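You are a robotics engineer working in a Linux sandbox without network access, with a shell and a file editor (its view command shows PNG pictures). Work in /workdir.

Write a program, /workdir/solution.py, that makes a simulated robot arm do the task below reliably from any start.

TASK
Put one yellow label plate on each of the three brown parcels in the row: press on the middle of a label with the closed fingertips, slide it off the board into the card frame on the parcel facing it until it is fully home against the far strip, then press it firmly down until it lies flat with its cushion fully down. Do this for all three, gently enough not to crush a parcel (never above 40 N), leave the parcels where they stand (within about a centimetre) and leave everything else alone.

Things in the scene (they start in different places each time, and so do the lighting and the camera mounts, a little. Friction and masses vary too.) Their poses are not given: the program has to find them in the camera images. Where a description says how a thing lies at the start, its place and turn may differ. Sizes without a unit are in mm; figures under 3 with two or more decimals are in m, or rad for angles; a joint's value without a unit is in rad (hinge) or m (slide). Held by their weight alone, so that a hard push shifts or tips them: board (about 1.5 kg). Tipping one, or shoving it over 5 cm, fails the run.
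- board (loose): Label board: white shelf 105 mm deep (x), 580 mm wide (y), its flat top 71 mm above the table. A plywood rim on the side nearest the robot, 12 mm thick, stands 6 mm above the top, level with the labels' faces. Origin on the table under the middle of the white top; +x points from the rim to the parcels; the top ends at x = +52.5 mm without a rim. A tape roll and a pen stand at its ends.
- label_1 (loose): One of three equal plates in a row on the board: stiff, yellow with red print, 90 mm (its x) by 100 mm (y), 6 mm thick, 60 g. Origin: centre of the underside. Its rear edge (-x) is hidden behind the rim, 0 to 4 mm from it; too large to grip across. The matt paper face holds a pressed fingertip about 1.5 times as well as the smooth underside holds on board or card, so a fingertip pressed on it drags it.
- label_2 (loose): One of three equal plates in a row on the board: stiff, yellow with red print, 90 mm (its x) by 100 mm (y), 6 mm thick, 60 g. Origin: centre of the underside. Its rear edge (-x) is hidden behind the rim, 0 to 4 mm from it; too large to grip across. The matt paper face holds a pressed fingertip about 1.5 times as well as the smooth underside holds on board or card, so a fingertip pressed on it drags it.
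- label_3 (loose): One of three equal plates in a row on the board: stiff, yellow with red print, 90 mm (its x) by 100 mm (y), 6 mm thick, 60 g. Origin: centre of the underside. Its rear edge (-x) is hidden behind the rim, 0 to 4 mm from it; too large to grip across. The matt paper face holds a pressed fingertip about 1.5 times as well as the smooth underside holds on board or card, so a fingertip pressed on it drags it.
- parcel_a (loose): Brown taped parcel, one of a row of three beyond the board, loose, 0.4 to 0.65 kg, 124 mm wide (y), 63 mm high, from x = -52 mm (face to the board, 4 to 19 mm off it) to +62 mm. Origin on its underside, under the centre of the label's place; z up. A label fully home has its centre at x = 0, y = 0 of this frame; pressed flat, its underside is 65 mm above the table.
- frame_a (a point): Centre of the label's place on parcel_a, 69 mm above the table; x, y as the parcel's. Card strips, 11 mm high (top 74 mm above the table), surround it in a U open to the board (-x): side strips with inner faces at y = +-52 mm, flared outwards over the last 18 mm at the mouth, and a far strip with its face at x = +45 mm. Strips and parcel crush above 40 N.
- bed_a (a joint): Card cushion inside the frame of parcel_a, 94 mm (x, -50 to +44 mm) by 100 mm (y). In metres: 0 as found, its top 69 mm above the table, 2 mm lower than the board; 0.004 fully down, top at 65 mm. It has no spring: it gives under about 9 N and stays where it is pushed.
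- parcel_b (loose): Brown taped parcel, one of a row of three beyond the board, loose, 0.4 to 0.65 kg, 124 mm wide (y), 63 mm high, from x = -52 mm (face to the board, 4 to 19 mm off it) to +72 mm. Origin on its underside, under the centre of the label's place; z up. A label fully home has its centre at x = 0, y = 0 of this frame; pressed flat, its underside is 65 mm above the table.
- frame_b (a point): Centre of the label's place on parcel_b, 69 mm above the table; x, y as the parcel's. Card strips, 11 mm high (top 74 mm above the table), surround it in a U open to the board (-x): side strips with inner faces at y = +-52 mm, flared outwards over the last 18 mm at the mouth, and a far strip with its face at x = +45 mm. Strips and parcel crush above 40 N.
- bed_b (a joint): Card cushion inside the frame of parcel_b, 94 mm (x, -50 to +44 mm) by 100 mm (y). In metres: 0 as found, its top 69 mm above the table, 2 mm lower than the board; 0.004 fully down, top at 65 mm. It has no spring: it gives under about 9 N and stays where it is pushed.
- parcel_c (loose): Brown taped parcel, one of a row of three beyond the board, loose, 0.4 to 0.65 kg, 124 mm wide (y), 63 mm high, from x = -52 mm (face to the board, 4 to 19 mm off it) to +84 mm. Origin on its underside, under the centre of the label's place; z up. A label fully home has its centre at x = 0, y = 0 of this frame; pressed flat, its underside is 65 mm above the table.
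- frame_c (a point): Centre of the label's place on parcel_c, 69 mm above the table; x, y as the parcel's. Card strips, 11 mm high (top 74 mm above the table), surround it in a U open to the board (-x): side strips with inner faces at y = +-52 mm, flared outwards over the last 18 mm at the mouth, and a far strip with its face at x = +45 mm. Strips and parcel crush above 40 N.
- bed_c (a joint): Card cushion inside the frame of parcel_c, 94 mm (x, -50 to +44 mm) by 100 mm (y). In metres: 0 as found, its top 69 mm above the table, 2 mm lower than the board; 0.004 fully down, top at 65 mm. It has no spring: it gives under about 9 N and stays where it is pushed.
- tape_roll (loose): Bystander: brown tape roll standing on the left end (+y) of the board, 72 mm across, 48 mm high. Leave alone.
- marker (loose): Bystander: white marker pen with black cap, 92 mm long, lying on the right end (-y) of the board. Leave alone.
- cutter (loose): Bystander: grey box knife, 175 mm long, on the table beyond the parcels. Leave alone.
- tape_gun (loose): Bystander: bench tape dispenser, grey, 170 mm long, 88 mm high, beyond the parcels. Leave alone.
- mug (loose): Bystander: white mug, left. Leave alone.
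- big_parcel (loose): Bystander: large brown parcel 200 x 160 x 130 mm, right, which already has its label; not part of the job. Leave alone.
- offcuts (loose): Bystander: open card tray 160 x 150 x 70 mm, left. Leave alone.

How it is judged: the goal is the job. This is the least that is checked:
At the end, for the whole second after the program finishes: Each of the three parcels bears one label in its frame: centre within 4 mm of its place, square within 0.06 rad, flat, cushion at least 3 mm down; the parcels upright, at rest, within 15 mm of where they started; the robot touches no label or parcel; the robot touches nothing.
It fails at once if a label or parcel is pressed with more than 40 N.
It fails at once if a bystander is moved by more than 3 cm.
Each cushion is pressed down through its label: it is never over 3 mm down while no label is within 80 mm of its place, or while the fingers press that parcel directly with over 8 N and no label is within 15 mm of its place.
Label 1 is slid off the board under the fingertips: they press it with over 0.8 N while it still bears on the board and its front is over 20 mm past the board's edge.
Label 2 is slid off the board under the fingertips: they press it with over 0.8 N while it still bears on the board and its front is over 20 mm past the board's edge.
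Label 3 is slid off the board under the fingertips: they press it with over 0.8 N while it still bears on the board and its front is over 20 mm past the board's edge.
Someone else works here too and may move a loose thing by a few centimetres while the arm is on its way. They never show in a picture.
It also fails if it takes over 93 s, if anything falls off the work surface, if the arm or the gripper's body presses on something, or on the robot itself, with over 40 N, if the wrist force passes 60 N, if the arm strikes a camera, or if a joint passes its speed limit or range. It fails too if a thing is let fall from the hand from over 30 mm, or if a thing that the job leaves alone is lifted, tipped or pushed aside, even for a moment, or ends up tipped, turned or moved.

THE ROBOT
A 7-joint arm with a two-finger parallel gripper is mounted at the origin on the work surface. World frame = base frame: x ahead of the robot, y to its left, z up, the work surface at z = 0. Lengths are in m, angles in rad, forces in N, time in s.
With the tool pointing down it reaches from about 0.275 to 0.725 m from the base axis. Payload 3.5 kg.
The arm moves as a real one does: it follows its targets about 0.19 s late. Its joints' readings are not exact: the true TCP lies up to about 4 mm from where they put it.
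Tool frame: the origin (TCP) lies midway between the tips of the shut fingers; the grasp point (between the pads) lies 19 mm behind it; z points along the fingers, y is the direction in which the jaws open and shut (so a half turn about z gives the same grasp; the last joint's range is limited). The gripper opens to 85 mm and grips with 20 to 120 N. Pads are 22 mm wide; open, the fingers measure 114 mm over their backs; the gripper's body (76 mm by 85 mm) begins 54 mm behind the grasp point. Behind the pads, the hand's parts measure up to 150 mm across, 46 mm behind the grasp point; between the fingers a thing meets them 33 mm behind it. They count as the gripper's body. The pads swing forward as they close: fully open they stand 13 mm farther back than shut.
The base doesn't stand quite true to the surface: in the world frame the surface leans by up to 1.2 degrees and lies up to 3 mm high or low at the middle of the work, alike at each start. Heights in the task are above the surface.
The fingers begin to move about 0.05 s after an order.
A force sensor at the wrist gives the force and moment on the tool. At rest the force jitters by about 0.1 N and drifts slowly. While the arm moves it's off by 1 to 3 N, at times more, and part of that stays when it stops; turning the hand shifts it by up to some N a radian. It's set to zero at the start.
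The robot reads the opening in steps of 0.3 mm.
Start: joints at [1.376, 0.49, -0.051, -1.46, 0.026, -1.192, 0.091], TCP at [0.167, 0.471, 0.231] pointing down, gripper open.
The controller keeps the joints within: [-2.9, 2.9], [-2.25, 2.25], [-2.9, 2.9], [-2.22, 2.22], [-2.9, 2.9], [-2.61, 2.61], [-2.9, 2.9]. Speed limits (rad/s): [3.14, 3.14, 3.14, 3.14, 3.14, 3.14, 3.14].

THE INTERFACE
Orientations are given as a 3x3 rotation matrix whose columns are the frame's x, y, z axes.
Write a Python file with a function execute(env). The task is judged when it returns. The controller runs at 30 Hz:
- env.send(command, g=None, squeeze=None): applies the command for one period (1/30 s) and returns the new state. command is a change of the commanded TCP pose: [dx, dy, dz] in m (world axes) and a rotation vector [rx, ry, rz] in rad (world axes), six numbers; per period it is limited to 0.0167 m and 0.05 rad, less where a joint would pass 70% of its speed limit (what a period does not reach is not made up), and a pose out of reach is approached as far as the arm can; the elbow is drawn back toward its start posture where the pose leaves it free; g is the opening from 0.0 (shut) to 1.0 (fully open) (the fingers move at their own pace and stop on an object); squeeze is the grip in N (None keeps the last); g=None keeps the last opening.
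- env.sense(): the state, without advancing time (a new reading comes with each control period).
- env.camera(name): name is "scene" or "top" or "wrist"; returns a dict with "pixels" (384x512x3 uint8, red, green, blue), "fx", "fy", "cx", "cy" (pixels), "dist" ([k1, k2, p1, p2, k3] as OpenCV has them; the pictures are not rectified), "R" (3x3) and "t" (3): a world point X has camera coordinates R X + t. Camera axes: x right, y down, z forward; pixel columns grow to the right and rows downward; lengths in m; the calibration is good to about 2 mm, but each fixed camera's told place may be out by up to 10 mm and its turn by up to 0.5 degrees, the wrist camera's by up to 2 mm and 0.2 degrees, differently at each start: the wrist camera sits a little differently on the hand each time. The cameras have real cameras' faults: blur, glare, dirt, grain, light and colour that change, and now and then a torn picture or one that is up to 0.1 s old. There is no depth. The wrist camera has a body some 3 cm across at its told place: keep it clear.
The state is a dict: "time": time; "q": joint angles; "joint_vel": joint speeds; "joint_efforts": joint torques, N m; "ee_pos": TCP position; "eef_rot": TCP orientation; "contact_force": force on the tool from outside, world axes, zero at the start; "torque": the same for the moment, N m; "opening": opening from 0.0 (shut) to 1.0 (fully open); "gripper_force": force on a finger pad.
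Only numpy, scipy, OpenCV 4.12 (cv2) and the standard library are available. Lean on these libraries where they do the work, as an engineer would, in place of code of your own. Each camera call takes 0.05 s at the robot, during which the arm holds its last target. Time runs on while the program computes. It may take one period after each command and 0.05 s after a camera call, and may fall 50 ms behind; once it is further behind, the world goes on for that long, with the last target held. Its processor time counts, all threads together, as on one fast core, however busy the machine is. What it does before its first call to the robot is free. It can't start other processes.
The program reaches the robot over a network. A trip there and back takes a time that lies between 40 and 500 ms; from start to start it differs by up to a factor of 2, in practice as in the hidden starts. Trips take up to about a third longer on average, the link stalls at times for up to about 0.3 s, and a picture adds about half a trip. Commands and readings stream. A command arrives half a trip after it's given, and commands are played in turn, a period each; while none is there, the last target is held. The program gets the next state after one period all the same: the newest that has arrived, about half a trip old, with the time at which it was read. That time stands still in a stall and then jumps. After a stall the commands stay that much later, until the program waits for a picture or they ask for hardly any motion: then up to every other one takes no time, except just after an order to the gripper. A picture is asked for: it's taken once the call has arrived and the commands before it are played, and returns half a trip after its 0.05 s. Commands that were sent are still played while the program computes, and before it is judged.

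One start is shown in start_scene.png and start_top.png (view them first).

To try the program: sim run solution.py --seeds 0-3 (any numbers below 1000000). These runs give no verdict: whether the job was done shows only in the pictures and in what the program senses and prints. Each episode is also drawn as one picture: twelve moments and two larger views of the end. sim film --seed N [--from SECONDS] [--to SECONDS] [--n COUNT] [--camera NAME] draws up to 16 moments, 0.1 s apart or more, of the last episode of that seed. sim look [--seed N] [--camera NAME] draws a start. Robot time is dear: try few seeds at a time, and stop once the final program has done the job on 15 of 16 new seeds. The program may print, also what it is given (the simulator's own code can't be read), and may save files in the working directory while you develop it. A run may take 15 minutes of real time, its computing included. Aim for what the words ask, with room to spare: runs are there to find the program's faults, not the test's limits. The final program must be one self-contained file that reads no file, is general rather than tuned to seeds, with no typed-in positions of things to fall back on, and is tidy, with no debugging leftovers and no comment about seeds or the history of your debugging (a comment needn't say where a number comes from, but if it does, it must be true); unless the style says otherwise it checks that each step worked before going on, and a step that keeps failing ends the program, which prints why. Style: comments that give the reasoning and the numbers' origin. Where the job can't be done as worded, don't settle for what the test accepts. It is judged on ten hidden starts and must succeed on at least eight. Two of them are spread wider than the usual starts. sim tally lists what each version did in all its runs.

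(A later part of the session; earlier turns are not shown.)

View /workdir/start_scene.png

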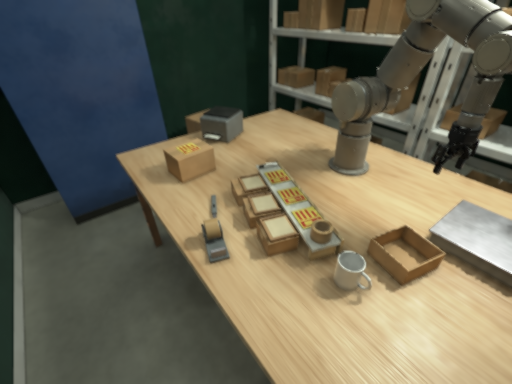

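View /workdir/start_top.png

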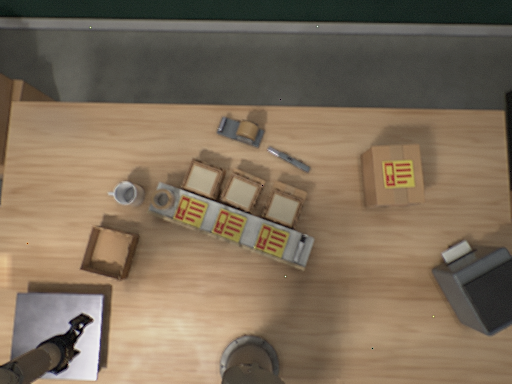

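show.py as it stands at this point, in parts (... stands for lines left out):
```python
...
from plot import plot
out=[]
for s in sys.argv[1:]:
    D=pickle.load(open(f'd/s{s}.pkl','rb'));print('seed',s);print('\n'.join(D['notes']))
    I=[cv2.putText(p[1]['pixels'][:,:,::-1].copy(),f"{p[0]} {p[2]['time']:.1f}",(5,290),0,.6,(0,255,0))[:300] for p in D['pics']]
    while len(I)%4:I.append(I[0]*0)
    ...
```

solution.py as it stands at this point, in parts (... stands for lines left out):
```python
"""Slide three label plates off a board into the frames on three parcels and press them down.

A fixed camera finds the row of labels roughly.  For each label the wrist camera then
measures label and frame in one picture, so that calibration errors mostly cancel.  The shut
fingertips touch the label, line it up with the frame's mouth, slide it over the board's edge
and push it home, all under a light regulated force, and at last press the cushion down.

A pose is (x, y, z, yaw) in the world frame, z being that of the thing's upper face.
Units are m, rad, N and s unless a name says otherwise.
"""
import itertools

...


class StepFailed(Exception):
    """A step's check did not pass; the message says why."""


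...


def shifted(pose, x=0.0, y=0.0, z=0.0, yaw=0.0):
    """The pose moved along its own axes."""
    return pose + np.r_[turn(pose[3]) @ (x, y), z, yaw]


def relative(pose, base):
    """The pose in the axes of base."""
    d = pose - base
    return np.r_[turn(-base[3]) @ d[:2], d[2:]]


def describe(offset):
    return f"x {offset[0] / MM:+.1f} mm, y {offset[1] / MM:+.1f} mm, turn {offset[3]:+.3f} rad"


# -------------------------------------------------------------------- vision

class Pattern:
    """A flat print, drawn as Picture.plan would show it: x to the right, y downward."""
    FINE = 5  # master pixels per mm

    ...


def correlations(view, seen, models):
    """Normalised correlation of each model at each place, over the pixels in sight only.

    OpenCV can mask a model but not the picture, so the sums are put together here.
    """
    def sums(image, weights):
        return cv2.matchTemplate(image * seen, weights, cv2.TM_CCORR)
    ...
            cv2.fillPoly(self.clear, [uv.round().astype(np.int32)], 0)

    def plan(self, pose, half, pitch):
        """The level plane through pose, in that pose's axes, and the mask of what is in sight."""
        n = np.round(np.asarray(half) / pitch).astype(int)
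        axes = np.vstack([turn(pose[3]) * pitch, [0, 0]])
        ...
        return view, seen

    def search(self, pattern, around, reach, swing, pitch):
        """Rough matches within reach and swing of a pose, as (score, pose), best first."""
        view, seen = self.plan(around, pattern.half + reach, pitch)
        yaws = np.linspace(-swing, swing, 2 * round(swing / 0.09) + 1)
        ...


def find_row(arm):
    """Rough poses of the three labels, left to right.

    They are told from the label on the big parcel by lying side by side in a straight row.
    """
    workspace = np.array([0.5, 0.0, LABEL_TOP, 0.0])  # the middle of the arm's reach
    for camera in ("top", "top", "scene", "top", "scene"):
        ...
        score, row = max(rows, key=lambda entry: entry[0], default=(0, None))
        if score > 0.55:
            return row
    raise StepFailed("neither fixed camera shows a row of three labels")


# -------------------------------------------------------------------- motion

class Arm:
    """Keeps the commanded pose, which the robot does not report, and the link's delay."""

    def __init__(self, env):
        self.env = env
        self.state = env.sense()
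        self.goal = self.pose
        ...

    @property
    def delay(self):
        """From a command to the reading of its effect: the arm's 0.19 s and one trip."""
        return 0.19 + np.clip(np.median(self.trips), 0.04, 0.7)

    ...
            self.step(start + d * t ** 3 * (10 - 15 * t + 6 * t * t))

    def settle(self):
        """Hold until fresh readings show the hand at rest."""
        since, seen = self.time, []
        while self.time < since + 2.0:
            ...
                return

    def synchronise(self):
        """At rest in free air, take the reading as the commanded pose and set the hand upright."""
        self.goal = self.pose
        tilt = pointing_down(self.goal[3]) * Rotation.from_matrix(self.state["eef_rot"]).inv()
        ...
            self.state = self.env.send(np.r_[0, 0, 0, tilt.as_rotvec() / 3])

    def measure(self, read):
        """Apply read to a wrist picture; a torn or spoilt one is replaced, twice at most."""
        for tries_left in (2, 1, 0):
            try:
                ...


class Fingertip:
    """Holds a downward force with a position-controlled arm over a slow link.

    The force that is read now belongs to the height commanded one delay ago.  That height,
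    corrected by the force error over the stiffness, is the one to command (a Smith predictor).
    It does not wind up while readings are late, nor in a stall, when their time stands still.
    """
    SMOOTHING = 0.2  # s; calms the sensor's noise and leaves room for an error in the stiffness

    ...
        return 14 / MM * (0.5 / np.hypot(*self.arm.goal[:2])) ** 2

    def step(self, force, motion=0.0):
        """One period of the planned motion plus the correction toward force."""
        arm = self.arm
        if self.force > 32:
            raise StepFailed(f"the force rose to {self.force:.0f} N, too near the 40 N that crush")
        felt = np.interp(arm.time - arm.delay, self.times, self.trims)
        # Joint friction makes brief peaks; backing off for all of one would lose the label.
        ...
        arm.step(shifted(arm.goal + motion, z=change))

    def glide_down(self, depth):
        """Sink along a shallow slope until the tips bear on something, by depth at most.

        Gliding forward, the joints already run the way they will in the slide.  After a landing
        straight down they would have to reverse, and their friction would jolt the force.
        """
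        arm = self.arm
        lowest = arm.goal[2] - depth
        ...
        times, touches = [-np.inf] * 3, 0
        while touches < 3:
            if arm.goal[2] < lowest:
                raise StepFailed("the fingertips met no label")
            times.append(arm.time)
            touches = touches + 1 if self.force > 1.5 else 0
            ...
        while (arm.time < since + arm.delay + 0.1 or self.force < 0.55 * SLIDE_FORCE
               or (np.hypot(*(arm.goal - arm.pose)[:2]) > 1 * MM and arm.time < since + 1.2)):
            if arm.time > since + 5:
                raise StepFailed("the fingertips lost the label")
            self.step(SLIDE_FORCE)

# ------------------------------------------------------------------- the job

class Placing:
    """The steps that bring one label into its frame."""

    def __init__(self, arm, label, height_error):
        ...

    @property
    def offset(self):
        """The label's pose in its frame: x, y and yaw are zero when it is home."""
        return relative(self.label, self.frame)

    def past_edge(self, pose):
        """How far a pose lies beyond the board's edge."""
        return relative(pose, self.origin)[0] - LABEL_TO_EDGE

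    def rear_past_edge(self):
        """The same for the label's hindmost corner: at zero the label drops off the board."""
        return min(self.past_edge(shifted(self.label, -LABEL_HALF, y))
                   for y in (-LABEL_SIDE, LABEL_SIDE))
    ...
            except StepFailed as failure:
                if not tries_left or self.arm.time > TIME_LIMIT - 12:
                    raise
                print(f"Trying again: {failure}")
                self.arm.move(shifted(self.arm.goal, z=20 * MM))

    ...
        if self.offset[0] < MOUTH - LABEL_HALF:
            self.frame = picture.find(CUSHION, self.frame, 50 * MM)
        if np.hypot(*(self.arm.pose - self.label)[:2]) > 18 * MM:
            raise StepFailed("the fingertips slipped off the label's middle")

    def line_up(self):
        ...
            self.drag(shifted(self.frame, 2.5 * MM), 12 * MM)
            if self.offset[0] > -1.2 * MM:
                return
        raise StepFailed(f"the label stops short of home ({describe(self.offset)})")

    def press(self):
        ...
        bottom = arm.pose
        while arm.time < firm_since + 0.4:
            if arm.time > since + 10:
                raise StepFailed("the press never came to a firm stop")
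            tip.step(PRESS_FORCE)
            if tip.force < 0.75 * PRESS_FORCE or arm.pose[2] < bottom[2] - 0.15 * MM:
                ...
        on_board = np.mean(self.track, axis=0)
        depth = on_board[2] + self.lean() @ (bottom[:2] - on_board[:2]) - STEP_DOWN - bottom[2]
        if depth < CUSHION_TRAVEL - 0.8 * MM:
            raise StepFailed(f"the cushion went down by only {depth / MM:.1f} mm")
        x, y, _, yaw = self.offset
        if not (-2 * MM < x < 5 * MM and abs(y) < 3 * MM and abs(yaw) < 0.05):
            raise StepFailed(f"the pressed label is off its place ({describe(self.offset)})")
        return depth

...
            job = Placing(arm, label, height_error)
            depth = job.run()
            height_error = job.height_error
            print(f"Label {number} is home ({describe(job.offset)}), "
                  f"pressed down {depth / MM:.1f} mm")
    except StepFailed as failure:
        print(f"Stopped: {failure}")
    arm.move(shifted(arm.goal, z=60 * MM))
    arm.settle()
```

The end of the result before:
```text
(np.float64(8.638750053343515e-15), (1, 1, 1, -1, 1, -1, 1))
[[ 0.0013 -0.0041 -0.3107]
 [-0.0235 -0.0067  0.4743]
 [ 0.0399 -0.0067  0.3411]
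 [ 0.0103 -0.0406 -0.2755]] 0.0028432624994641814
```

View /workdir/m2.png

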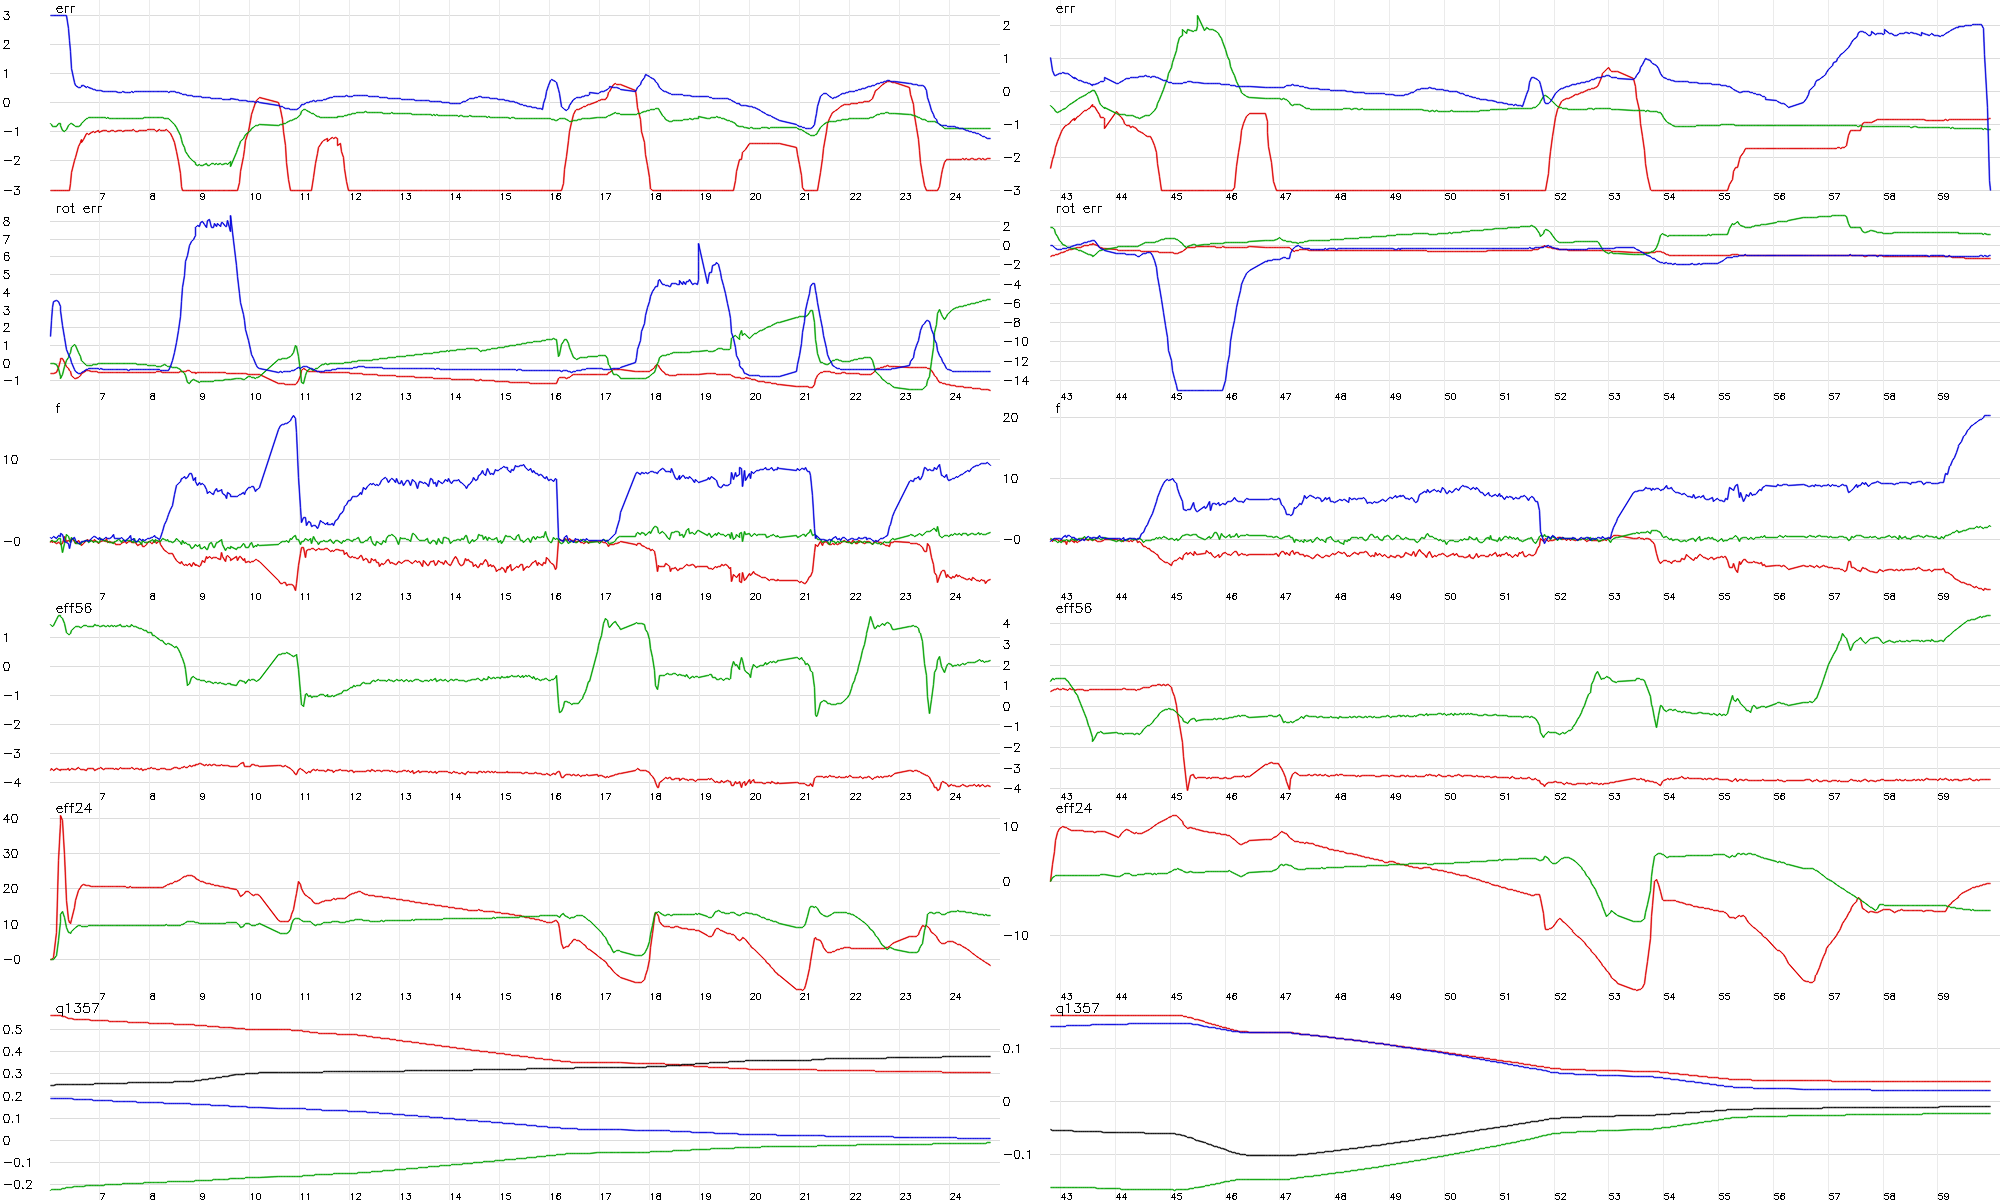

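```bash
cd /workdir; cat > solution.py <<'E'
"""Slide three label plates off a board into the frames on three parcels and press them down.

A fixed camera finds the row of labels roughly.  For each label the wrist camera then
measures label and frame in one picture, so that calibration errors mostly cancel.  The shut
fingertips land on the label, thread it into the frame's mouth, slide it off the board and
push it home, all under a light regulated force, and at last press the cushion down.

A pose is (x, y, z, yaw) in the world frame, z being that of the thing's upper face.
Units are m, rad, N and s unless stated otherwise.
"""
import itertools

import cv2
import numpy as np
from scipy import ndimage, optimize, signal
from scipy.spatial.transform import Rotation

DT = 1 / 30
MM = 1e-3

# From the task's description.
TIME_LIMIT = 93.0
LABEL_TOP = 77 * MM         # board 71 + plate 6
LABEL_HALF = 45 * MM        # half its length, in the direction of the slide
LABEL_SIDE = 50 * MM        # half its width
LABEL_TO_EDGE = 58 * MM     # board 105 - half a label 45 - mean gap at the rim 2
LABEL_TO_PLACE = 122 * MM   # 58 + mean gap to the parcel 12 + parcel's face to the place 52
STEP_DOWN = 2 * MM          # from the board to the cushion as found
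CUSHION_BELOW = 8 * MM      # from the face of a label on the board to that cushion
CUSHION_TRAVEL = 4 * MM
MOUTH = -52 * MM            # along the frame's x: where the side strips begin
THROAT = -34 * MM           # and where their flare ends, leaving 2 mm of play a side

# Appearance, measured in rectified wrist pictures: boxes (x0, x1, y0, y1) in mm, painted in
# this order.  1 is red or brown, 0 is yellow or pale.
LABEL_PRINT = [((-45, 45, -50, 50), 0), ((-40, 40, 15, 45), 1), ((-0.7, 29.3, 20, 40), 0),
               ((-25, 0, 28, 32), 0), ((-28.2, -24.2, 21, 39), 0), ((25.8, 35.8, -41, 9), 1),
               ((7.8, 17.8, -41, 9), 1), ((-12.2, -2.2, -41, 9), 1), ((-32.6, -22.6, -25, 9), 1)]
PATCH = (-43, 37, -43, 43)  # the pale patch on a cushion, in the frame's axes
CUSHION_PRINT = [((-50, 44, -50, 50), 1), (PATCH, 0)]

# The tips hold 1.5 times as well as the underside, so they drag a 0.6 N label from 1.2 N on;
# the cushion gives at 9 N.  The slide aims midway.
SLIDE_FORCE = 5.0
TOUCH_FORCE = 1.5           # below this the tips count as off the label
PRESS_FORCE = 20.0          # over twice what the cushion takes, half of what crushes
SLIDE_SPEED = 18 * MM       # a slope of 1% then changes the force by about 1 N
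GLIDE_SINK = 1.7 * MM       # speeds in a landing: the sink during one delay makes 5 to 10 N
GLIDE_SPEED = 5 * MM


class StepFailed(Exception):
    """A step's check did not pass; the message says why."""


# ------------------------------------------------------------------ geometry

def turn(yaw):
    c, s = np.cos(yaw), np.sin(yaw)
    return np.array([[c, -s], [s, c]])


def shifted(pose, x=0.0, y=0.0, z=0.0, yaw=0.0):
    """The pose moved along its own axes."""
    return pose + np.r_[turn(pose[3]) @ (x, y), z, yaw]


def relative(pose, base):
    """The pose in the axes of base."""
    d = pose - base
    return np.r_[turn(-base[3]) @ d[:2], d[2:]]


def describe(offset):
    return f"x {offset[0] / MM:+.1f} mm, y {offset[1] / MM:+.1f} mm, turn {offset[3]:+.3f} rad"


# -------------------------------------------------------------------- vision

class Pattern:
    """A flat print, drawn as Picture.plan would show it: x to the right, y downward."""
    FINE, REACH = 5, 80  # the master drawing's pixels per mm, and its half size in mm

    def __init__(self, boxes, half, channel):
        self.half, self.channel = np.array(half), channel
        self.master = np.full((2 * self.REACH * self.FINE,) * 2, boxes[0][1], np.float32)
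        for box, value in boxes:
            x0, x1, y0, y1 = (round((v + self.REACH) * self.FINE) for v in box)
            self.master[y0:y1, x0:x1] = value
        self.smoothed = {}

    def draw(self, pitch, yaw=0.0):
        zoom = pitch / MM * self.FINE
        if pitch not in self.smoothed:
            self.smoothed[pitch] = cv2.blur(self.master, (int(zoom) | 1,) * 2)
        n = np.round(self.half / pitch).astype(int)
        linear = zoom * turn(-yaw)
        warp = np.c_[linear, self.REACH * self.FINE - 0.5 - linear @ n]
        return cv2.warpAffine(self.smoothed[pitch], warp, (2 * n + 1).tolist(),
                              flags=cv2.INTER_LINEAR | cv2.WARP_INVERSE_MAP,
                              borderMode=cv2.BORDER_REPLICATE)


# The patterns stop short of the things' outlines, so the background does not enter the match.
LABEL = Pattern(LABEL_PRINT, (43.5 * MM, 48.5 * MM), "red")
CUSHION = Pattern(CUSHION_PRINT, (48 * MM, 48 * MM), "brown")


def correlations(view, seen, models):
    """Normalised correlation of each model at each place, over the pixels in sight only.

    OpenCV can mask a model but not the picture, so the sums are put together here.
    """
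    def sums(image, weights):
        return cv2.matchTemplate(image * seen, weights, cv2.TM_CCORR)

    everywhere, window = np.ones_like(view), np.ones_like(models[0])
    count, v, vv = (sums(image, window) for image in (everywhere, view, view * view))
    enough = count > 0.2 * window.size
    count = np.maximum(count, 1)
    scores = []
    for model in models:
        m, mm = sums(everywhere, model), sums(everywhere, model * model)
        spread = np.maximum(vv - v * v / count, 0.01) * np.maximum(mm - m * m / count, 1.0)
        scores.append(enough * (sums(view, model) - v * m / count) / np.sqrt(spread))
    return np.array(scores)


class Picture:
    """One camera picture, reduced to two colour ratios, which shadows hardly change."""

    def __init__(self, shot):
        self.K = np.array([[shot["fx"], 0, shot["cx"]], [0, shot["fy"], shot["cy"]], [0, 0, 1]])
        self.dist, self.R, self.t = (np.asarray(shot[k], float) for k in ("dist", "R", "t"))
        self.eye = -self.R.T @ self.t
        r, g, b = cv2.split(cv2.GaussianBlur(shot["pixels"].astype(np.float32), (0, 0), 0.7))
        # Brown is told by blue, the last colour to clip in glare.  The 10 calms dark grain.
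        self.channels = {"red": (r - g) / (r + g + 10), "brown": (r - b) / (r + b + 10)}
        self.clear = np.ones(r.shape, np.uint8)

    def hide(self, pose, side):
        """Ignore what lies behind a symmetric outline, given by its left side in mm from pose."""
        outline = np.array([shifted(pose, x * MM, y * MM)[:3]
                            for x, y in side + [(x, -y) for x, y in side[::-1]]])
        uv, _ = cv2.projectPoints(outline, cv2.Rodrigues(self.R)[0], self.t, self.K, self.dist)
        cv2.fillPoly(self.clear, [uv.round().astype(np.int32)], 0)

    def plan(self, channel, pose, half, pitch):
        """The level plane through pose, in that pose's axes, and the mask of what is in sight."""
        n = np.round(np.asarray(half) / pitch).astype(int)
        axes = np.vstack([turn(pose[3]) * pitch, [0, 0]])
        to_camera = np.c_[self.R @ axes, self.R @ (pose[:3] - axes @ n) + self.t]
        u, v = cv2.initUndistortRectifyMap(self.K, self.dist, np.linalg.inv(to_camera), np.eye(3),
                                           (2 * n + 1).tolist(), cv2.CV_32FC1)
        view = cv2.remap(self.channels[channel], u, v, cv2.INTER_LINEAR,
                         borderMode=cv2.BORDER_REPLICATE)
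        return view, cv2.remap(self.clear, u, v, cv2.INTER_NEAREST)

    def search(self, pattern, around, reach, swing, pitch=2 * MM):
        """Rough matches within reach and swing of a pose, as (score, pose), best first."""
        view, seen = self.plan(pattern.channel, around, pattern.half + reach, pitch)
        yaws = np.linspace(-swing, swing, 2 * round(swing / 0.09) + 1)
        scores = correlations(view, seen, [pattern.draw(pitch, yaw) for yaw in yaws])
        best = scores.max(axis=0)
        peaks = (best == ndimage.maximum_filter(best, int(60 * MM / pitch))) & (best > 0.35)
        found = [(best[v, u], shifted(around, (u - best.shape[1] // 2) * pitch,
                                      (v - best.shape[0] // 2) * pitch,
                                      yaw=yaws[scores[:, v, u].argmax()]))
                 for v, u in np.argwhere(peaks)]
        return sorted(found, key=lambda match: -match[0])

    def find_label(self, around, reach, with_height=False):
        """The pose of a label near around; its apparent size can give its height as well."""
        matches = self.search(LABEL, around, reach, 0.36)
        if not matches:
            raise StepFailed("no label is in sight where one should be")
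        pose = self.align_print(matches[0][1], cv2.MOTION_EUCLIDEAN)
        return self.align_print(pose, cv2.MOTION_AFFINE) if with_height else pose

    def align_print(self, pose, motion):
        pitch = 0.8 * MM  # about a pixel of the wrist camera at close range
        model = LABEL.draw(pitch)
        view, seen = self.plan(LABEL.channel, pose, LABEL.half + 8 * MM, pitch)
        # Glare fades the print in places: stretch the contrast within windows of 4 cm.
        window = (51, 51)
        view = np.where(seen, view, np.median(view))
        low, high = (cv2.blur(extreme(cv2.blur(view, (5, 5)), np.ones(window)), window)
                     for extreme in (cv2.erode, cv2.dilate))
        view = (view - low) / np.maximum(high - low, 0.05)
        model_middle, view_middle = (np.array(a.shape[::-1]) // 2 for a in (model, view))
        try:
            score, warp = cv2.findTransformECC(
                model, view, np.c_[np.eye(2), view_middle - model_middle].astype(np.float32),
                motion, (cv2.TERM_CRITERIA_COUNT | cv2.TERM_CRITERIA_EPS, 25, 1e-5), seen, 5)
        except cv2.error:  # its way of saying that the fit diverged
            score = 0.0
        if not score > 0.7:
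            raise StepFailed(f"the label's print matches the picture poorly ({score:.2f})")
        x, y = (warp @ np.r_[model_middle, 1] - view_middle) * pitch
        pose = shifted(pose, x, y, yaw=np.arctan2(-warp[0, 1], warp[1, 1]))
        # The scale is taken across the label, since the fingers hide part of its length.
        pose[:3] = self.eye + (pose[:3] - self.eye) / np.hypot(*warp[:, 1])
        return pose

    def find_frame(self, around, reach):
        """The pose of a frame near around, from the pale patch on its cushion."""
        for _, pose in self.search(CUSHION, around, reach, 0.27)[:3]:
            pose = self.fit_patch(pose)
            if pose is not None:
                return pose
        raise StepFailed("no empty frame is in sight where one should be")

    def patch_edges(self, pose, reach):
        """Rows (outward normal x, y; place along the side; how far out the edge is, or nan).

        Each row is a 10 mm stretch of the patch's outline.  Going outward, the first clear step
        counts: the cushion's own edge, 7 mm on, is often the stronger one.
        """
        pitch, length, blur = 0.5 * MM, 20, 2.0
        x0, x1, _, y1 = np.array(PATCH) * MM
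        middle = (x0 + x1) / 2
        rows = []
        for quarter, (x, y) in enumerate([(x1, 0), (middle, y1), (x0, 0), (middle, -y1)]):
            normal, along = turn(quarter * np.pi / 2).T
            view, seen = self.plan(CUSHION.channel, shifted(pose, x, y, yaw=quarter * np.pi / 2),
                                   (reach, 35 * MM), pitch)
            for top in range(0, len(view) - 1, length):
                strip = view[top:top + length]
                in_sight = seen[top:top + length].all(axis=0)
                centre = len(in_sight) // 2
                if not in_sight[centre - 4:centre + 5].all():
                    continue
                steps = 2.5 * blur * ndimage.gaussian_filter1d(strip.mean(axis=0), blur, order=1)
                grain = np.median(strip.std(axis=0))
                peaks, _ = signal.find_peaks(steps * in_sight, height=0.02 + 1.5 * grain)
                out = np.nan
                if len(peaks):
                    a, b, c = (steps * in_sight)[peaks[0] - 1:peaks[0] + 2]
                    out = (peaks[0] - centre + 0.5 * (a - c) / (a - 2 * b + c - 1e-9)) * pitch
                place = along @ (x, y) + (top + (length - len(view)) / 2) * pitch
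                rows.append((*normal, place, out))
        return np.reshape(rows, (-1, 4))

    def fit_patch(self, pose):
        """The frame's pose fitted to the patch's outline, or None if that is not there."""
        for reach, scale in ((11 * MM, 1 * MM), (4 * MM, 0.3 * MM)):
            rows = self.patch_edges(pose, reach)
            nx, ny, place, out = rows[np.isfinite(rows[:, 3])].T
            if len(out) < 6:
                return None
            # Unknowns: shift, turn, and a swelling of the patch by blur or an error in height.
            # A weak pull toward zero keeps what the visible sides leave open.
            slopes = np.c_[nx, ny, -place / LABEL_HALF, np.ones_like(out)]
            change = np.zeros(4)
            for loss in ("soft_l1", "cauchy"):
                change = optimize.least_squares(
                    lambda v: np.r_[slopes @ v - out / scale, v * (0.05, 0.05, 0.05, 0.5)],
                    change, loss=loss, ftol=1e-3).x
            x, y, swing, swelling = change * scale
            pose = shifted(pose, x, y, yaw=swing / LABEL_HALF)
        fits = np.abs(slopes @ change * scale - out) < 0.8 * MM
        both_sides = min(np.sum(fits & (ny > 0.5)), np.sum(fits & (ny < -0.5))) >= 2
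        good = both_sides and fits.sum() >= 0.55 * len(rows) and abs(swelling) < 1.5 * MM
        return pose if good else None


def find_row(arm):
    """Rough poses of the three labels, left to right.

    They are told from the label on the big parcel by lying side by side in a straight row.
    """
    workspace = np.array([0.5, 0.0, LABEL_TOP, 0.0])  # the middle of the arm's reach
    for camera in ("top", "top", "scene", "top", "scene"):
        matches = arm.picture(camera).search(LABEL, workspace, (0.3, 0.55), 0.9, 3.5 * MM)
        rows = []
        for three in itertools.combinations(matches[:8], 3):
            poses = sorted((pose for _, pose in three), key=lambda pose: -pose[1])
            across = poses[0] - poses[2]
            middle = np.r_[poses[1][:3], np.arctan2(-across[0], across[1])]
            offsets = np.abs([relative(pose, middle) for pose in poses])
            if (offsets[:, 0].max() < 0.035 and offsets[:, 3].max() < 0.25
                    and all(0.095 < y < 0.22 for y in offsets[::2, 1])):
                rows.append((np.mean([score for score, _ in three]),
                             [np.r_[pose[:3], middle[3]] for pose in poses]))
        score, row = max(rows, key=lambda entry: entry[0], default=(0, None))
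        if score > 0.6:  # in top pictures labels score over 0.7, other things under 0.5
            return row
    raise StepFailed("neither fixed camera shows a row of three labels")


# -------------------------------------------------------------------- motion

class Arm:
    """Keeps the commanded pose, which the robot does not report, and the link's delay.

    The hand points down, with its x, the side that bears the camera, along the pose's yaw.
    """
    # The shut gripper as that camera sees it, with a margin, in mm in the fingertips' plane.
    OUTLINE = [(15, 13), (9, 22), (-12, 27), (-12, 60), (-130, 260)]

    def __init__(self, env):
        self.env = env
        self.state = env.sense()
        self.goal = self.pose
        self.trips = []

    @property
    def pose(self):
        x_axis = np.asarray(self.state["eef_rot"])[:, 0]
        return np.r_[self.state["ee_pos"], np.arctan2(x_axis[1], x_axis[0])]

    @property
    def time(self):
        return self.state["time"]

    @property
    def delay(self):
        """From a command to the reading of its effect: the arm's 0.19 s and one trip."""
        return 0.19 + np.clip(np.median(self.trips), 0.04, 0.7)

    def picture(self, camera):
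        asked = self.env.sense()["time"]
        shot = self.env.camera(camera)
        self.state = self.env.sense()
        self.trips.append((self.time - asked - 0.05) / 1.5)  # a call takes 0.05 s + 1.5 trips
        return Picture(shot)

    def measure(self, read):
        """Apply read to a wrist picture; a torn or spoilt one is replaced, twice at most."""
        for tries_left in (2, 1, 0):
            picture = self.picture("wrist")
            picture.hide(self.goal, self.OUTLINE)
            try:
                return read(picture)
            except StepFailed:
                if not tries_left:
                    raise

    def step(self, goal):
        d = goal - self.goal
        self.state = self.env.send(np.r_[d[:3], 0, 0, d[3]], g=0.0)
        self.goal = goal

    def move(self, goal):
        """A straight minimum-jerk move, whose peak speed stays within a period's limits."""
        start, d = self.goal, goal - self.goal
        length = np.linalg.norm(d[:3])
        seconds = max(0.2, 2.7 * np.sqrt(length), length / 0.22, abs(d[3]) / 0.65)
        for t in np.linspace(0, 1, int(seconds / DT) + 2)[1:]:
            self.step(start + d * t ** 3 * (10 - 15 * t + 6 * t * t))

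    def settle(self):
        """Hold until fresh readings show the hand at rest."""
        since, seen = self.time, []
        while self.time < since + 2.0:
            self.step(self.goal)
            seen.append((self.time, self.pose[:3]))
            earlier = [place for time, place in seen if time < self.time - 0.09]
            if (earlier and self.time > since + self.delay
                    and np.linalg.norm(self.pose[:3] - earlier[-1]) < 0.2 * MM):
                return

    def synchronise(self):
        """At rest in free air, take the reading as the commanded pose and set the hand upright."""
        self.goal = self.pose
        upright = Rotation.from_euler("xz", [np.pi, self.goal[3]])
        tilt = upright * Rotation.from_matrix(self.state["eef_rot"]).inv()
        for _ in range(3):
            self.state = self.env.send(np.r_[0, 0, 0, tilt.as_rotvec() / 3])


class Fingertip:
    """Holds a downward force with a position-controlled arm over a slow link.

    The force that is read now belongs to the height commanded one delay ago.  That height,
    corrected for the force error, is the one to command (a Smith predictor).  It does not
    wind up while readings are late, nor in a stall, when their time stands still.
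    """
    SMOOTHING = 0.2  # s; calms the sensor's noise and leaves room for an error in the give

    def __init__(self, arm):
        """To be made at rest in free air, since every large move shifts the sensor's zero."""
        self.arm = arm
        readings = []
        for _ in range(4):
            arm.step(arm.goal)
            readings.append(arm.state["contact_force"][2])
        self.zero = np.mean(readings)
        self.times, self.trims = [arm.time], [0.0]

    @property
    def force(self):
        return self.arm.state["contact_force"][2] - self.zero

    @property
    def give(self):
        """Per N: measured as about 0.09 mm at 0.5 m from the base and 0.15 mm at 0.7 m."""
        return (0.03 + 0.24 * self.arm.goal[:2] @ self.arm.goal[:2]) * MM

    def step(self, force, motion=0.0):
        """One period of the planned motion plus the correction toward force."""
        arm = self.arm
        if self.force > 30:
            raise StepFailed(f"the force rose to {self.force:.0f} N, too near the 40 N that crush")
        felt = np.interp(arm.time - arm.delay, self.times, self.trims)
        # Joint friction makes brief peaks; backing off for all of one would lose the label.
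        wanted = felt + min(self.force - force, 4.0) * self.give
        change = (wanted - self.trims[-1]) * DT / self.SMOOTHING
        self.times.append(max(arm.time, self.times[-1] + 1e-4))
        self.trims.append(self.trims[-1] + change)
        arm.step(shifted(arm.goal + motion, z=change))

    def glide_down(self, depth):
        """Sink along a shallow slope until the tips bear on something, by depth at most.

        Gliding forward, the joints already run the way they will in the slide.  After a landing
        straight down they would have to reverse, and their friction would jolt the force.
        """
        arm = self.arm
        lowest = arm.goal[2] - depth
        times, touches = [-np.inf] * 3, 0
        while touches < 3:
            if arm.goal[2] < lowest:
                raise StepFailed("the fingertips met no label")
            times.append(arm.time)
            touches = touches + 1 if self.force > TOUCH_FORCE else 0
            if times[-1] == times[-4]:  # a stall: do not go on blind
                arm.step(arm.goal)
            else:
                arm.step(shifted(arm.goal, GLIDE_SPEED * DT, z=0 if touches else -GLIDE_SINK * DT))
        # Take back what was commanded during the delay beyond the sliding force.
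        excess = GLIDE_SINK * arm.delay - SLIDE_FORCE * self.give
        arm.step(shifted(arm.goal, GLIDE_SPEED * DT, z=max(excess, 0)))


# ------------------------------------------------------------------- the job

class Placing:
    """The steps that bring one label into its frame."""

    def __init__(self, arm, label, previous):
        """label is a rough pose; previous is the Placing of the neighbour, if that is done."""
        self.arm, self.label = arm, label.copy()
        self.height_error = None  # a label's height as touched minus its height as seen
        if previous:
            self.label[2], self.height_error = previous.origin[2], previous.height_error
        self.origin = self.label.copy()  # where the label lay before it was dragged
        self.frame = shifted(self.label, LABEL_TO_PLACE, z=-CUSHION_BELOW)
        self.track = []  # the tips' positions while they dragged it on the board
        self.sunk = 0.0  # how much of sag() has been commanded
        self.tip = None

    @property
    def offset(self):
        """The label's pose in its frame: x, y and yaw are zero when it is home."""
        return relative(self.label, self.frame)

    @property
    def front(self):
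        """The middle of the label's front edge, in the frame's axes."""
        return shifted(self.offset, LABEL_HALF)

    def past_edge(self, pose):
        """How far a pose lies beyond the board's edge."""
        return relative(pose, self.origin)[0] - LABEL_TO_EDGE

    def rear_past_edge(self):
        """The same for the label's hindmost corner: at zero the label drops off the board."""
        return min(self.past_edge(shifted(self.label, -LABEL_HALF, y))
                   for y in (-LABEL_SIDE, LABEL_SIDE))

    def run(self):
        """Place the label, starting afresh from where it lies if a step fails."""
        for attempt in range(3):
            try:
                if attempt or self.height_error is None:
                    self.survey()
                self.land()
                if self.past_edge(self.label) < 5 * MM:
                    self.thread()
                self.push_home()
                return self.press()
            except StepFailed as failure:
                if attempt == 2 or self.arm.time > TIME_LIMIT - 14:  # no try is shorter
                    raise
                print(f"Trying again: {failure}")
                self.arm.move(shifted(self.arm.goal, z=20 * MM))

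    def survey(self):
        """Find the label and its height from 14 cm above, even if it has been moved a few cm."""
        arm = self.arm
        arm.move(shifted(self.label, z=140 * MM))
        arm.settle()
        self.label = arm.measure(lambda picture: picture.find_label(self.label, 65 * MM, True))
        arm.synchronise()

    def land(self):
        """Measure label and frame from close by, then set the tips on the label's middle."""
        def read(picture):
            self.label = picture.find_label(self.label, 55 * MM, with_height=True)
            if not self.track:
                self.origin = self.label.copy()
                self.frame = shifted(self.label, LABEL_TO_PLACE, z=-CUSHION_BELOW)
            self.read_frame(picture)

        arm = self.arm
        arm.move(shifted(self.label, -10 * MM, z=25 * MM))
        arm.settle()
        arm.measure(read)
        self.tip = Fingertip(arm)
        # The seen height may be 3 mm out, mostly by the camera's told place.  The first touch
        # shows by how much, and later glides can start lower.
        known = self.height_error is not None
        error, margin = (self.height_error, 2 * MM) if known else (0.0, 4.5 * MM)
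        # The tips can only slip forward, so they are aimed 4 mm behind the centre.
        back = 4 * MM + margin * GLIDE_SPEED / GLIDE_SINK
        arm.move(shifted(self.label, -back, z=error + margin))
        self.tip.glide_down(margin + 6 * MM)
        self.height_error = arm.pose[2] - self.label[2]
        self.label = shifted(self.label, GLIDE_SPEED * arm.delay)  # dragged before it was felt
        self.sunk = self.sag()

    def read_frame(self, picture):
        """Measure the frame, unless the label covers too much of the cushion."""
        if self.front[0] > -10 * MM:
            return
        picture.hide(self.label, [(47, 52), (-47, 52)])
        # Once the label covers the patch's near edge, a search could not tell the frame's x.
        if self.front[0] < MOUTH + 4 * MM:
            self.frame = picture.find_frame(self.frame, 55 * MM)
        elif (frame := picture.fit_patch(self.frame)) is not None:
            self.frame = frame
        else:
            raise StepFailed("the frame is not where it was")

    def sag(self):
        """How far the commanded height must sink below its level on the board.

        As the tips pass the edge, the label's front tips onto the cushion and they go down
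        about half the step (the table is from measured slides).  The rest comes as the rear
        drops, and 0.5 mm more: by about that much the arm springs up when the load is off it.
        """
        tipped = np.interp(self.past_edge(self.arm.goal) / MM, (3, 14, 22, 30, 45),
                           (0, 0.45, 0.72, 0.86, 1.05)) * MM
        return np.interp(self.rear_past_edge(), (0, 4 * MM), (tipped, STEP_DOWN + 0.5 * MM))

    def drag(self, *places):
        """Drag the label through places (x, y, yaw) in its frame, then see where it really is."""
        arm, tip = self.arm, self.tip
        speed, acceleration, slip = GLIDE_SPEED, 80 * MM, 0.0
        for x, y, yaw in places:
            target = shifted(self.frame, x, y, yaw=yaw)
            beyond = abs(places[-1][0] - x)
            while True:
                d = (target - self.label) * (1, 1, 0, 1)
                left = max(np.hypot(*d[:2]), 0.1 * abs(d[3]))  # 0.01 rad counts as 1 mm
                if left < 0.3 * MM:
                    break
                # Go slowly where the tips are light or soon will be: they slip for one delay.
                speed = min(speed + acceleration * DT, np.sqrt(2 * acceleration * (left + beyond)),
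                            np.interp(tip.force, (TOUCH_FORCE, 3.5), (GLIDE_SPEED, SLIDE_SPEED)),
                            np.interp(abs(self.rear_past_edge() - 1 * MM), (3 * MM, 6 * MM),
                                      (SLIDE_SPEED / 2, SLIDE_SPEED)))
                motion = d * min(speed * DT / left, 1.0)
                self.label = self.label + motion
                motion[2] = min(self.sunk - self.sag(), 0.0)
                self.sunk -= motion[2]
                before, bearing = arm.pose, tip.force > TOUCH_FORCE
                tip.step(SLIDE_FORCE if bearing else 1.5 * SLIDE_FORCE, motion)
                if not bearing:  # the label has stayed behind
                    missed = (arm.pose - before) * (1, 1, 0, 0)
                    self.label = self.label - missed
                    slip += np.hypot(*missed[:2])
                    if slip > 20 * MM:
                        raise StepFailed("the fingertips lost the label")
                elif self.past_edge(arm.pose) < 0 and abs(tip.force - SLIDE_FORCE) < 2.5:
                    self.track.append(arm.pose[:3])
        # The arm is 0.19 s late and a picture up to 0.1 s old.  The force is not regulated
        # meanwhile: the joints stick, and the correction would come out at the next start.
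        for _ in range(9):
            arm.step(arm.goal)
        arm.measure(self.follow)

    def follow(self, picture):
        """Measure the label under the tips, which give its height."""
        self.label[2] = self.arm.pose[2] - self.height_error
        self.label = picture.find_label(self.label, 25 * MM)
        self.read_frame(picture)
        if np.hypot(*(self.arm.goal - self.label)[:2]) > 22 * MM:
            raise StepFailed("the fingertips slipped off the label's middle")

    def thread(self):
        """Bring the label's front through the mouth in three short, measured steps.

        A corner that meets the flare is not guided in: it sticks, and the label pivots on it.
        """
        def lined_up(play):
            return abs(self.front[1]) < play and abs(self.front[3]) < 0.06

        for _ in range(3):
            # Sideways onto the axis, short of the mouth, where the play is about 7 mm.
            self.drag((MOUTH - 4 * MM - LABEL_HALF, 0, 0))
            if not lined_up(5 * MM):
                continue
            self.drag((THROAT - 9 * MM - LABEL_HALF, 0, 0))
            if not lined_up(3 * MM):
                continue
            # The label does not always follow a turn of the hand, so centre its front by a shift.
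            yaw = self.offset[3]
            self.drag(*[(THROAT + x - LABEL_HALF, -LABEL_HALF * yaw, yaw)
                        for x in (-4 * MM, 6 * MM)])
            if lined_up(3 * MM) and self.front[0] > THROAT + 2.5 * MM:
                return
        raise StepFailed(f"the label will not enter the frame ({describe(self.offset)})")

    def push_home(self):
        """Slide the label to the far strip, and nudge it until it no longer follows the tips.

        The strip, not the camera, decides what is home; the tips slip before the parcel moves.
        """
        places = [(self.offset[0] + 30 * MM, 0, 0)] if self.offset[0] < -40 * MM else []
        self.drag(*places, (1 * MM, 0, 0))
        for _ in range(3):
            label, hand = self.offset, self.arm.pose
            self.drag((max(label[0], 0) + 3 * MM, label[1], label[3]))
            x = self.offset[0]
            stayed_behind = relative(self.arm.pose, hand)[0] - (x - label[0])
            blocked = stayed_behind > 1 * MM or x - label[0] < 0.4 * MM
            # The place is known to about 1.5 mm: at 3 mm beyond it the parcel is giving way.
            if (blocked and self.tip.force > TOUCH_FORCE and x > -2.5 * MM) or x > 3 * MM:
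                return
        raise StepFailed(f"the label stops short of home ({describe(self.offset)})")

    def press(self):
        """Press until a firm force moves nothing more, let go, check; returns the depth."""
        arm, tip = self.arm, self.tip
        since = firm_since = arm.time
        bottom = arm.pose
        while arm.time < firm_since + 0.4:
            if arm.time > since + 10:
                raise StepFailed("the press never came to a firm stop")
            tip.step(PRESS_FORCE)
            if tip.force < 0.8 * PRESS_FORCE or arm.pose[2] < bottom[2] - 0.15 * MM:
                firm_since, bottom = arm.time, arm.pose
        # Straight up, so as not to drag the label; then back, to show the camera more of it.
        arm.move(shifted(arm.goal, z=12 * MM))
        arm.move(shifted(arm.goal, -25 * MM, z=18 * MM))
        arm.settle()
        self.label[2] = bottom[2] - self.height_error
        arm.measure(self.check_place)
        depth = self.board_level(bottom) - STEP_DOWN - bottom[2]
        if depth < CUSHION_TRAVEL - 1 * MM:
            raise StepFailed(f"the cushion went down by only {depth / MM:.1f} mm")
        return depth

    def check_place(self, picture):
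        self.label = picture.find_label(self.label, 15 * MM)
        x, y, _, yaw = self.offset
        if not (-2.5 * MM < x < 10 * MM and abs(y) < 3.5 * MM and abs(yaw) < 0.05):
            raise StepFailed(f"the pressed label is off its place ({describe(self.offset)})")

    def board_level(self, pose):
        """The height at which the tips would ride at pose if the leaning board reached there."""
        track = np.array(self.track or [self.origin[:3] + (0, 0, self.height_error)])
        middle = track.mean(axis=0)
        xy, z = (track - middle)[:, :2], (track - middle)[:, 2]
        # The ridge keeps the slope near zero in a direction that the track hardly covers.
        slope = np.linalg.solve(xy.T @ xy + 6e-4 * np.eye(2), xy.T @ z)
        return middle[2] + slope @ (pose[:2] - middle[:2])


def execute(env):
    cv2.setNumThreads(1)  # the time of all threads counts
    arm, job = Arm(env), None
    try:
        for number, label in enumerate(find_row(arm), 1):
            job = Placing(arm, label, job)
            depth = job.run()
            print(f"Label {number} is home ({describe(job.offset)}), "
                  f"pressed down {depth / MM:.1f} mm")
    except StepFailed as failure:
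        print(f"Stopped: {failure}")
    arm.move(shifted(arm.goal, z=40 * MM))
E
sed -i "s/'line_up','cross_edge','push_home','press'/'drag','press'/; s/lean {np.round(self.lean()\*1e3,1)} //" wrap.txt
cat > t4.py <<'E'
import pickle,time,re,sys
from solution import *
np.set_printoptions(precision=1,suppress=True,linewidth=200);cv2.setNumThreads(1)
sc=[];_e=cv2.findTransformECC
def e(*a):
    r=_e(*a);sc.append(round(r[0],2));return r
cv2.findTransformECC=e
rng=np.random.default_rng(0)
for s in (0,1,2):
  for tag,c,st in pickle.load(open(f'd/s{s}.pkl','rb'))['pics']:
    if tag not in('land','line_up'):continue
    h=np.r_[st['ee_pos'],np.arctan2(st['eef_rot'][1,0],st['eef_rot'][0,0])];o=[]
    for mode in range(5):
        px=c['pixels'].astype('f4')
        if mode==1: px=px*.7+rng.normal(0,14,px.shape)
        if mode==2: px=px*(1.08 if s==0 else 1.9)
        if mode==3: px=cv2.GaussianBlur(px,(0,0),2)
        P=Picture(dict(c,pixels=np.clip(px,0,255).astype('u1')));P.hide(h,Arm.OUTLINE);t=time.time();sc.clear()
        try:
            l=P.find_label(np.r_[h[:2],.078,h[3]],.055,True);P.hide(l,[(47,52),(-47,52)])
            f=P.find_frame(shifted(l,(.122 if tag=='land' else .101)+(-.03 if mode==4 else 0),.03 if mode==4 else 0,z=-.008),.055)
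            if mode==0: l0,f0=l,f;o.append(f'{l*1e3} {f*1e3} {sc} {time.time()-t:.2f}')
            else:o.append(f'{(l-l0)*1e3}{(f-f0)[[0,1,3]]*1e3}{sc[0]}')
        except StepFailed as x:o.append(str(x)[:18])
    print(s,tag,' | '.join(o))
E
python3 t4.py
```

```text
0 land [472.1  51.7  79.7 -77.5] [594.1  53.   71.7 -33.9] [0.96, 0.97] 0.05 | [ 0.1  0.   0.1 -0.3][-0.   0.1  4.1]0.96 | [ 0.  -0.1  0.1 -0.5][-0.1  0.   0.6]0.94 | [ 0.  -0.1  0.2 -0.1][ 0.  0. -0.]0.94 | [0. 0. 0. 0.][ 0. -0.  0.]0.96
0 line_up [490.1  56.8  79.8 -40.2] [594.3  53.   71.8 -35.7] [0.94, 0.95] 0.02 | [-0.   0.1 -0.1  0. ][-5.8  0.3  0.5]0.94 | [0.  0.  0.1 1.3][-6.   0.2  5.4]0.91 | [ 0.1  0.1  0.1 -0.5][0.1 0.1 0. ]0.93 | [0. 0. 0. 0.][-0.  0.  0.]0.94
0 land [463.9 -77.   81.  -82.4] [580.9 -96.6  73.    3.8] [0.97, 0.98] 0.02 | [ 0.   0.  -0.  -0.6][ 0.  -0.  -0.4]0.96 | [ 0.  -0.   0.1  0.1][-0.1  0.1  0.7]0.96 | [-0.   0.  -0.1 -0.2][ 0.1  0.  -0.3]0.95 | [0. 0. 0. 0.][ 0. -0.  0.]0.97
0 line_up [479.8 -96.1  80.9  35.5] [581.  -96.6  72.9   2. ] [0.97, 0.98] 0.02 | [-0.1  0.  -0.1 -0.2][-0.   0.  -1.3]0.97 | [ 0.  -0.  -0.   0.4][-0.1  0.  -0.1]0.96 | [-0.1  0.  -0.1  0.6][ 0.1  0.1 -0.2]0.95 | [0. 0. 0. 0.][ 0. -0.  0.]0.97
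0 line_up [479.2 -97.5  80.9  38.9] [581.  -96.6  72.9   2.1] [0.97, 0.98] 0.02 | [ 0.1 -0.   0.2 -0.7][-0.   0.  -0.7]0.96 | [ 0.  -0.   0.   0.4][-0.1  0.   0.4]0.96 | [-0.1  0.  -0.1  0.8][ 0.1  0.1 -0.8]0.95 | [0. 0. 0. 0.][0. 0. 0.]0.97
1 land [487.5 294.8  76.2  34.9] [612.7 297.9  68.2 110.1] [0.98, 0.98] 0.02 | [0.  0.  0.1 0.7][-0.1 -0.   1.1]0.96 | [-0.5 -1.1 -1.9 -3.7][ 0.7 -0.1 -0.6]0.75 | [ 0.  -0.  -0.  -0.3][ 0.  -0.  -0.4]0.96 | [0. 0. 0. 0.][0. 0. 0.]0.98
2 land [421.  108.5  78.2 -19.6] [541.4 108.9  70.2 -44.8] [0.96, 0.96] 0.02 | no empty frame is  | [-0.4  0.4 -1.7  3.9][0.6 0.1 0.4]0.89 | [-0.   0.  -0.1 -0.2][0.  0.  0.4]0.95 | [0. 0. 0. 0.][0. 0. 0.]0.96
2 line_up [442.8 112.9  78.2 -49.8] [541.5 108.9  70.2 -47.3] [0.98, 0.98] 0.02 | [ 0.   0.   0.1 -0.8][0.1 0.  3.7]0.97 | [-2.   0.9 -3.6 -0.1][ 0.5 -0.  -1.4]0.87 | [-0.1  0.1 -0.1 -0.3][0.1 0.  0.6]0.97 | [0. 0. 0. 0.][ 0. -0.  0.]0.98
2 land no empty frame is  | no empty frame is  | no empty frame is  | no empty frame is  | no empty frame is 
2 land [418.8 -38.5  80.4 -32.7] [539.6 -42.9  72.4  14.8] [0.97, 0.98] 0.02 | [-0.1  0.1 -0.2 -0.6][0.  0.1 2.7]0.95 | [-0.2 -0.1 -0.5  3.7][0.1 0.2 1.6]0.92 | [-0.1  0.  -0.2  0.3][ 0.1 -0.  -0.3]0.95 | [0. 0. 0. 0.][-0.  0.  0.]0.97
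2 line_up [440.2 -43.6  80.5  16. ] [539.8 -42.9  72.5  12.3] [0.97, 0.98] 0.02 | [ 0.2 -0.1  0.2 -0.3][ 0.2 -0.1 -0.8]0.96 | [-0.8 -0.  -0.8  3.3][-0.1  0.1  0.9]0.94 | [-0.2  0.  -0.1  1. ][-0.  -0.   0.9]0.95 | [0. 0. 0. 0.][ 0. -0.  0.]0.97
2 land [ 417.8 -183.9   82.1  -35.8] [ 543.1 -187.7   74.1   24. ] [0.96, 0.98] 0.02 | no empty frame is  | [-0.2 -0.  -0.6  3.1][ 0.2  0.1 -0.2]0.92 | [-0.1  0.  -0.2  0.2][ 0.1 -0.  -0.2]0.94 | [0. 0. 0. 0.][0. 0. 0.]0.96
2 line_up [ 444.5 -188.1   82.2   27.4] [ 543.4 -187.7   74.2   23. ] [0.96, 0.98] 0.02 | [-0.1  0.1 -0.1 -1.1][ 0.  0. -4.]0.94 | [-0.7 -0.  -0.7  3.4][ 0.   0.1 -0.3]0.93 | [-0.2  0.  -0.1  0.8][-0.1 -0.   0.2]0.94 | [0. 0. 0. 0.][0. 0. 0.]0.96
2 line_up [ 444.4 -189.5   82.1   33.1] [ 543.3 -187.7   74.1   23.8] [0.96, 0.98] 0.02 | [-0.1 -0.  -0.1 -2.2][ 0.1  0.1 -3.4]0.95 | [-0.7 -0.  -0.7  3.3][ 0.1  0.1 -1.3]0.93 | [-0.2  0.  -0.1  0.8][-0.  -0.   0.3]0.94 | [0. 0. 0. 0.][0. 0. 0.]0.96
```

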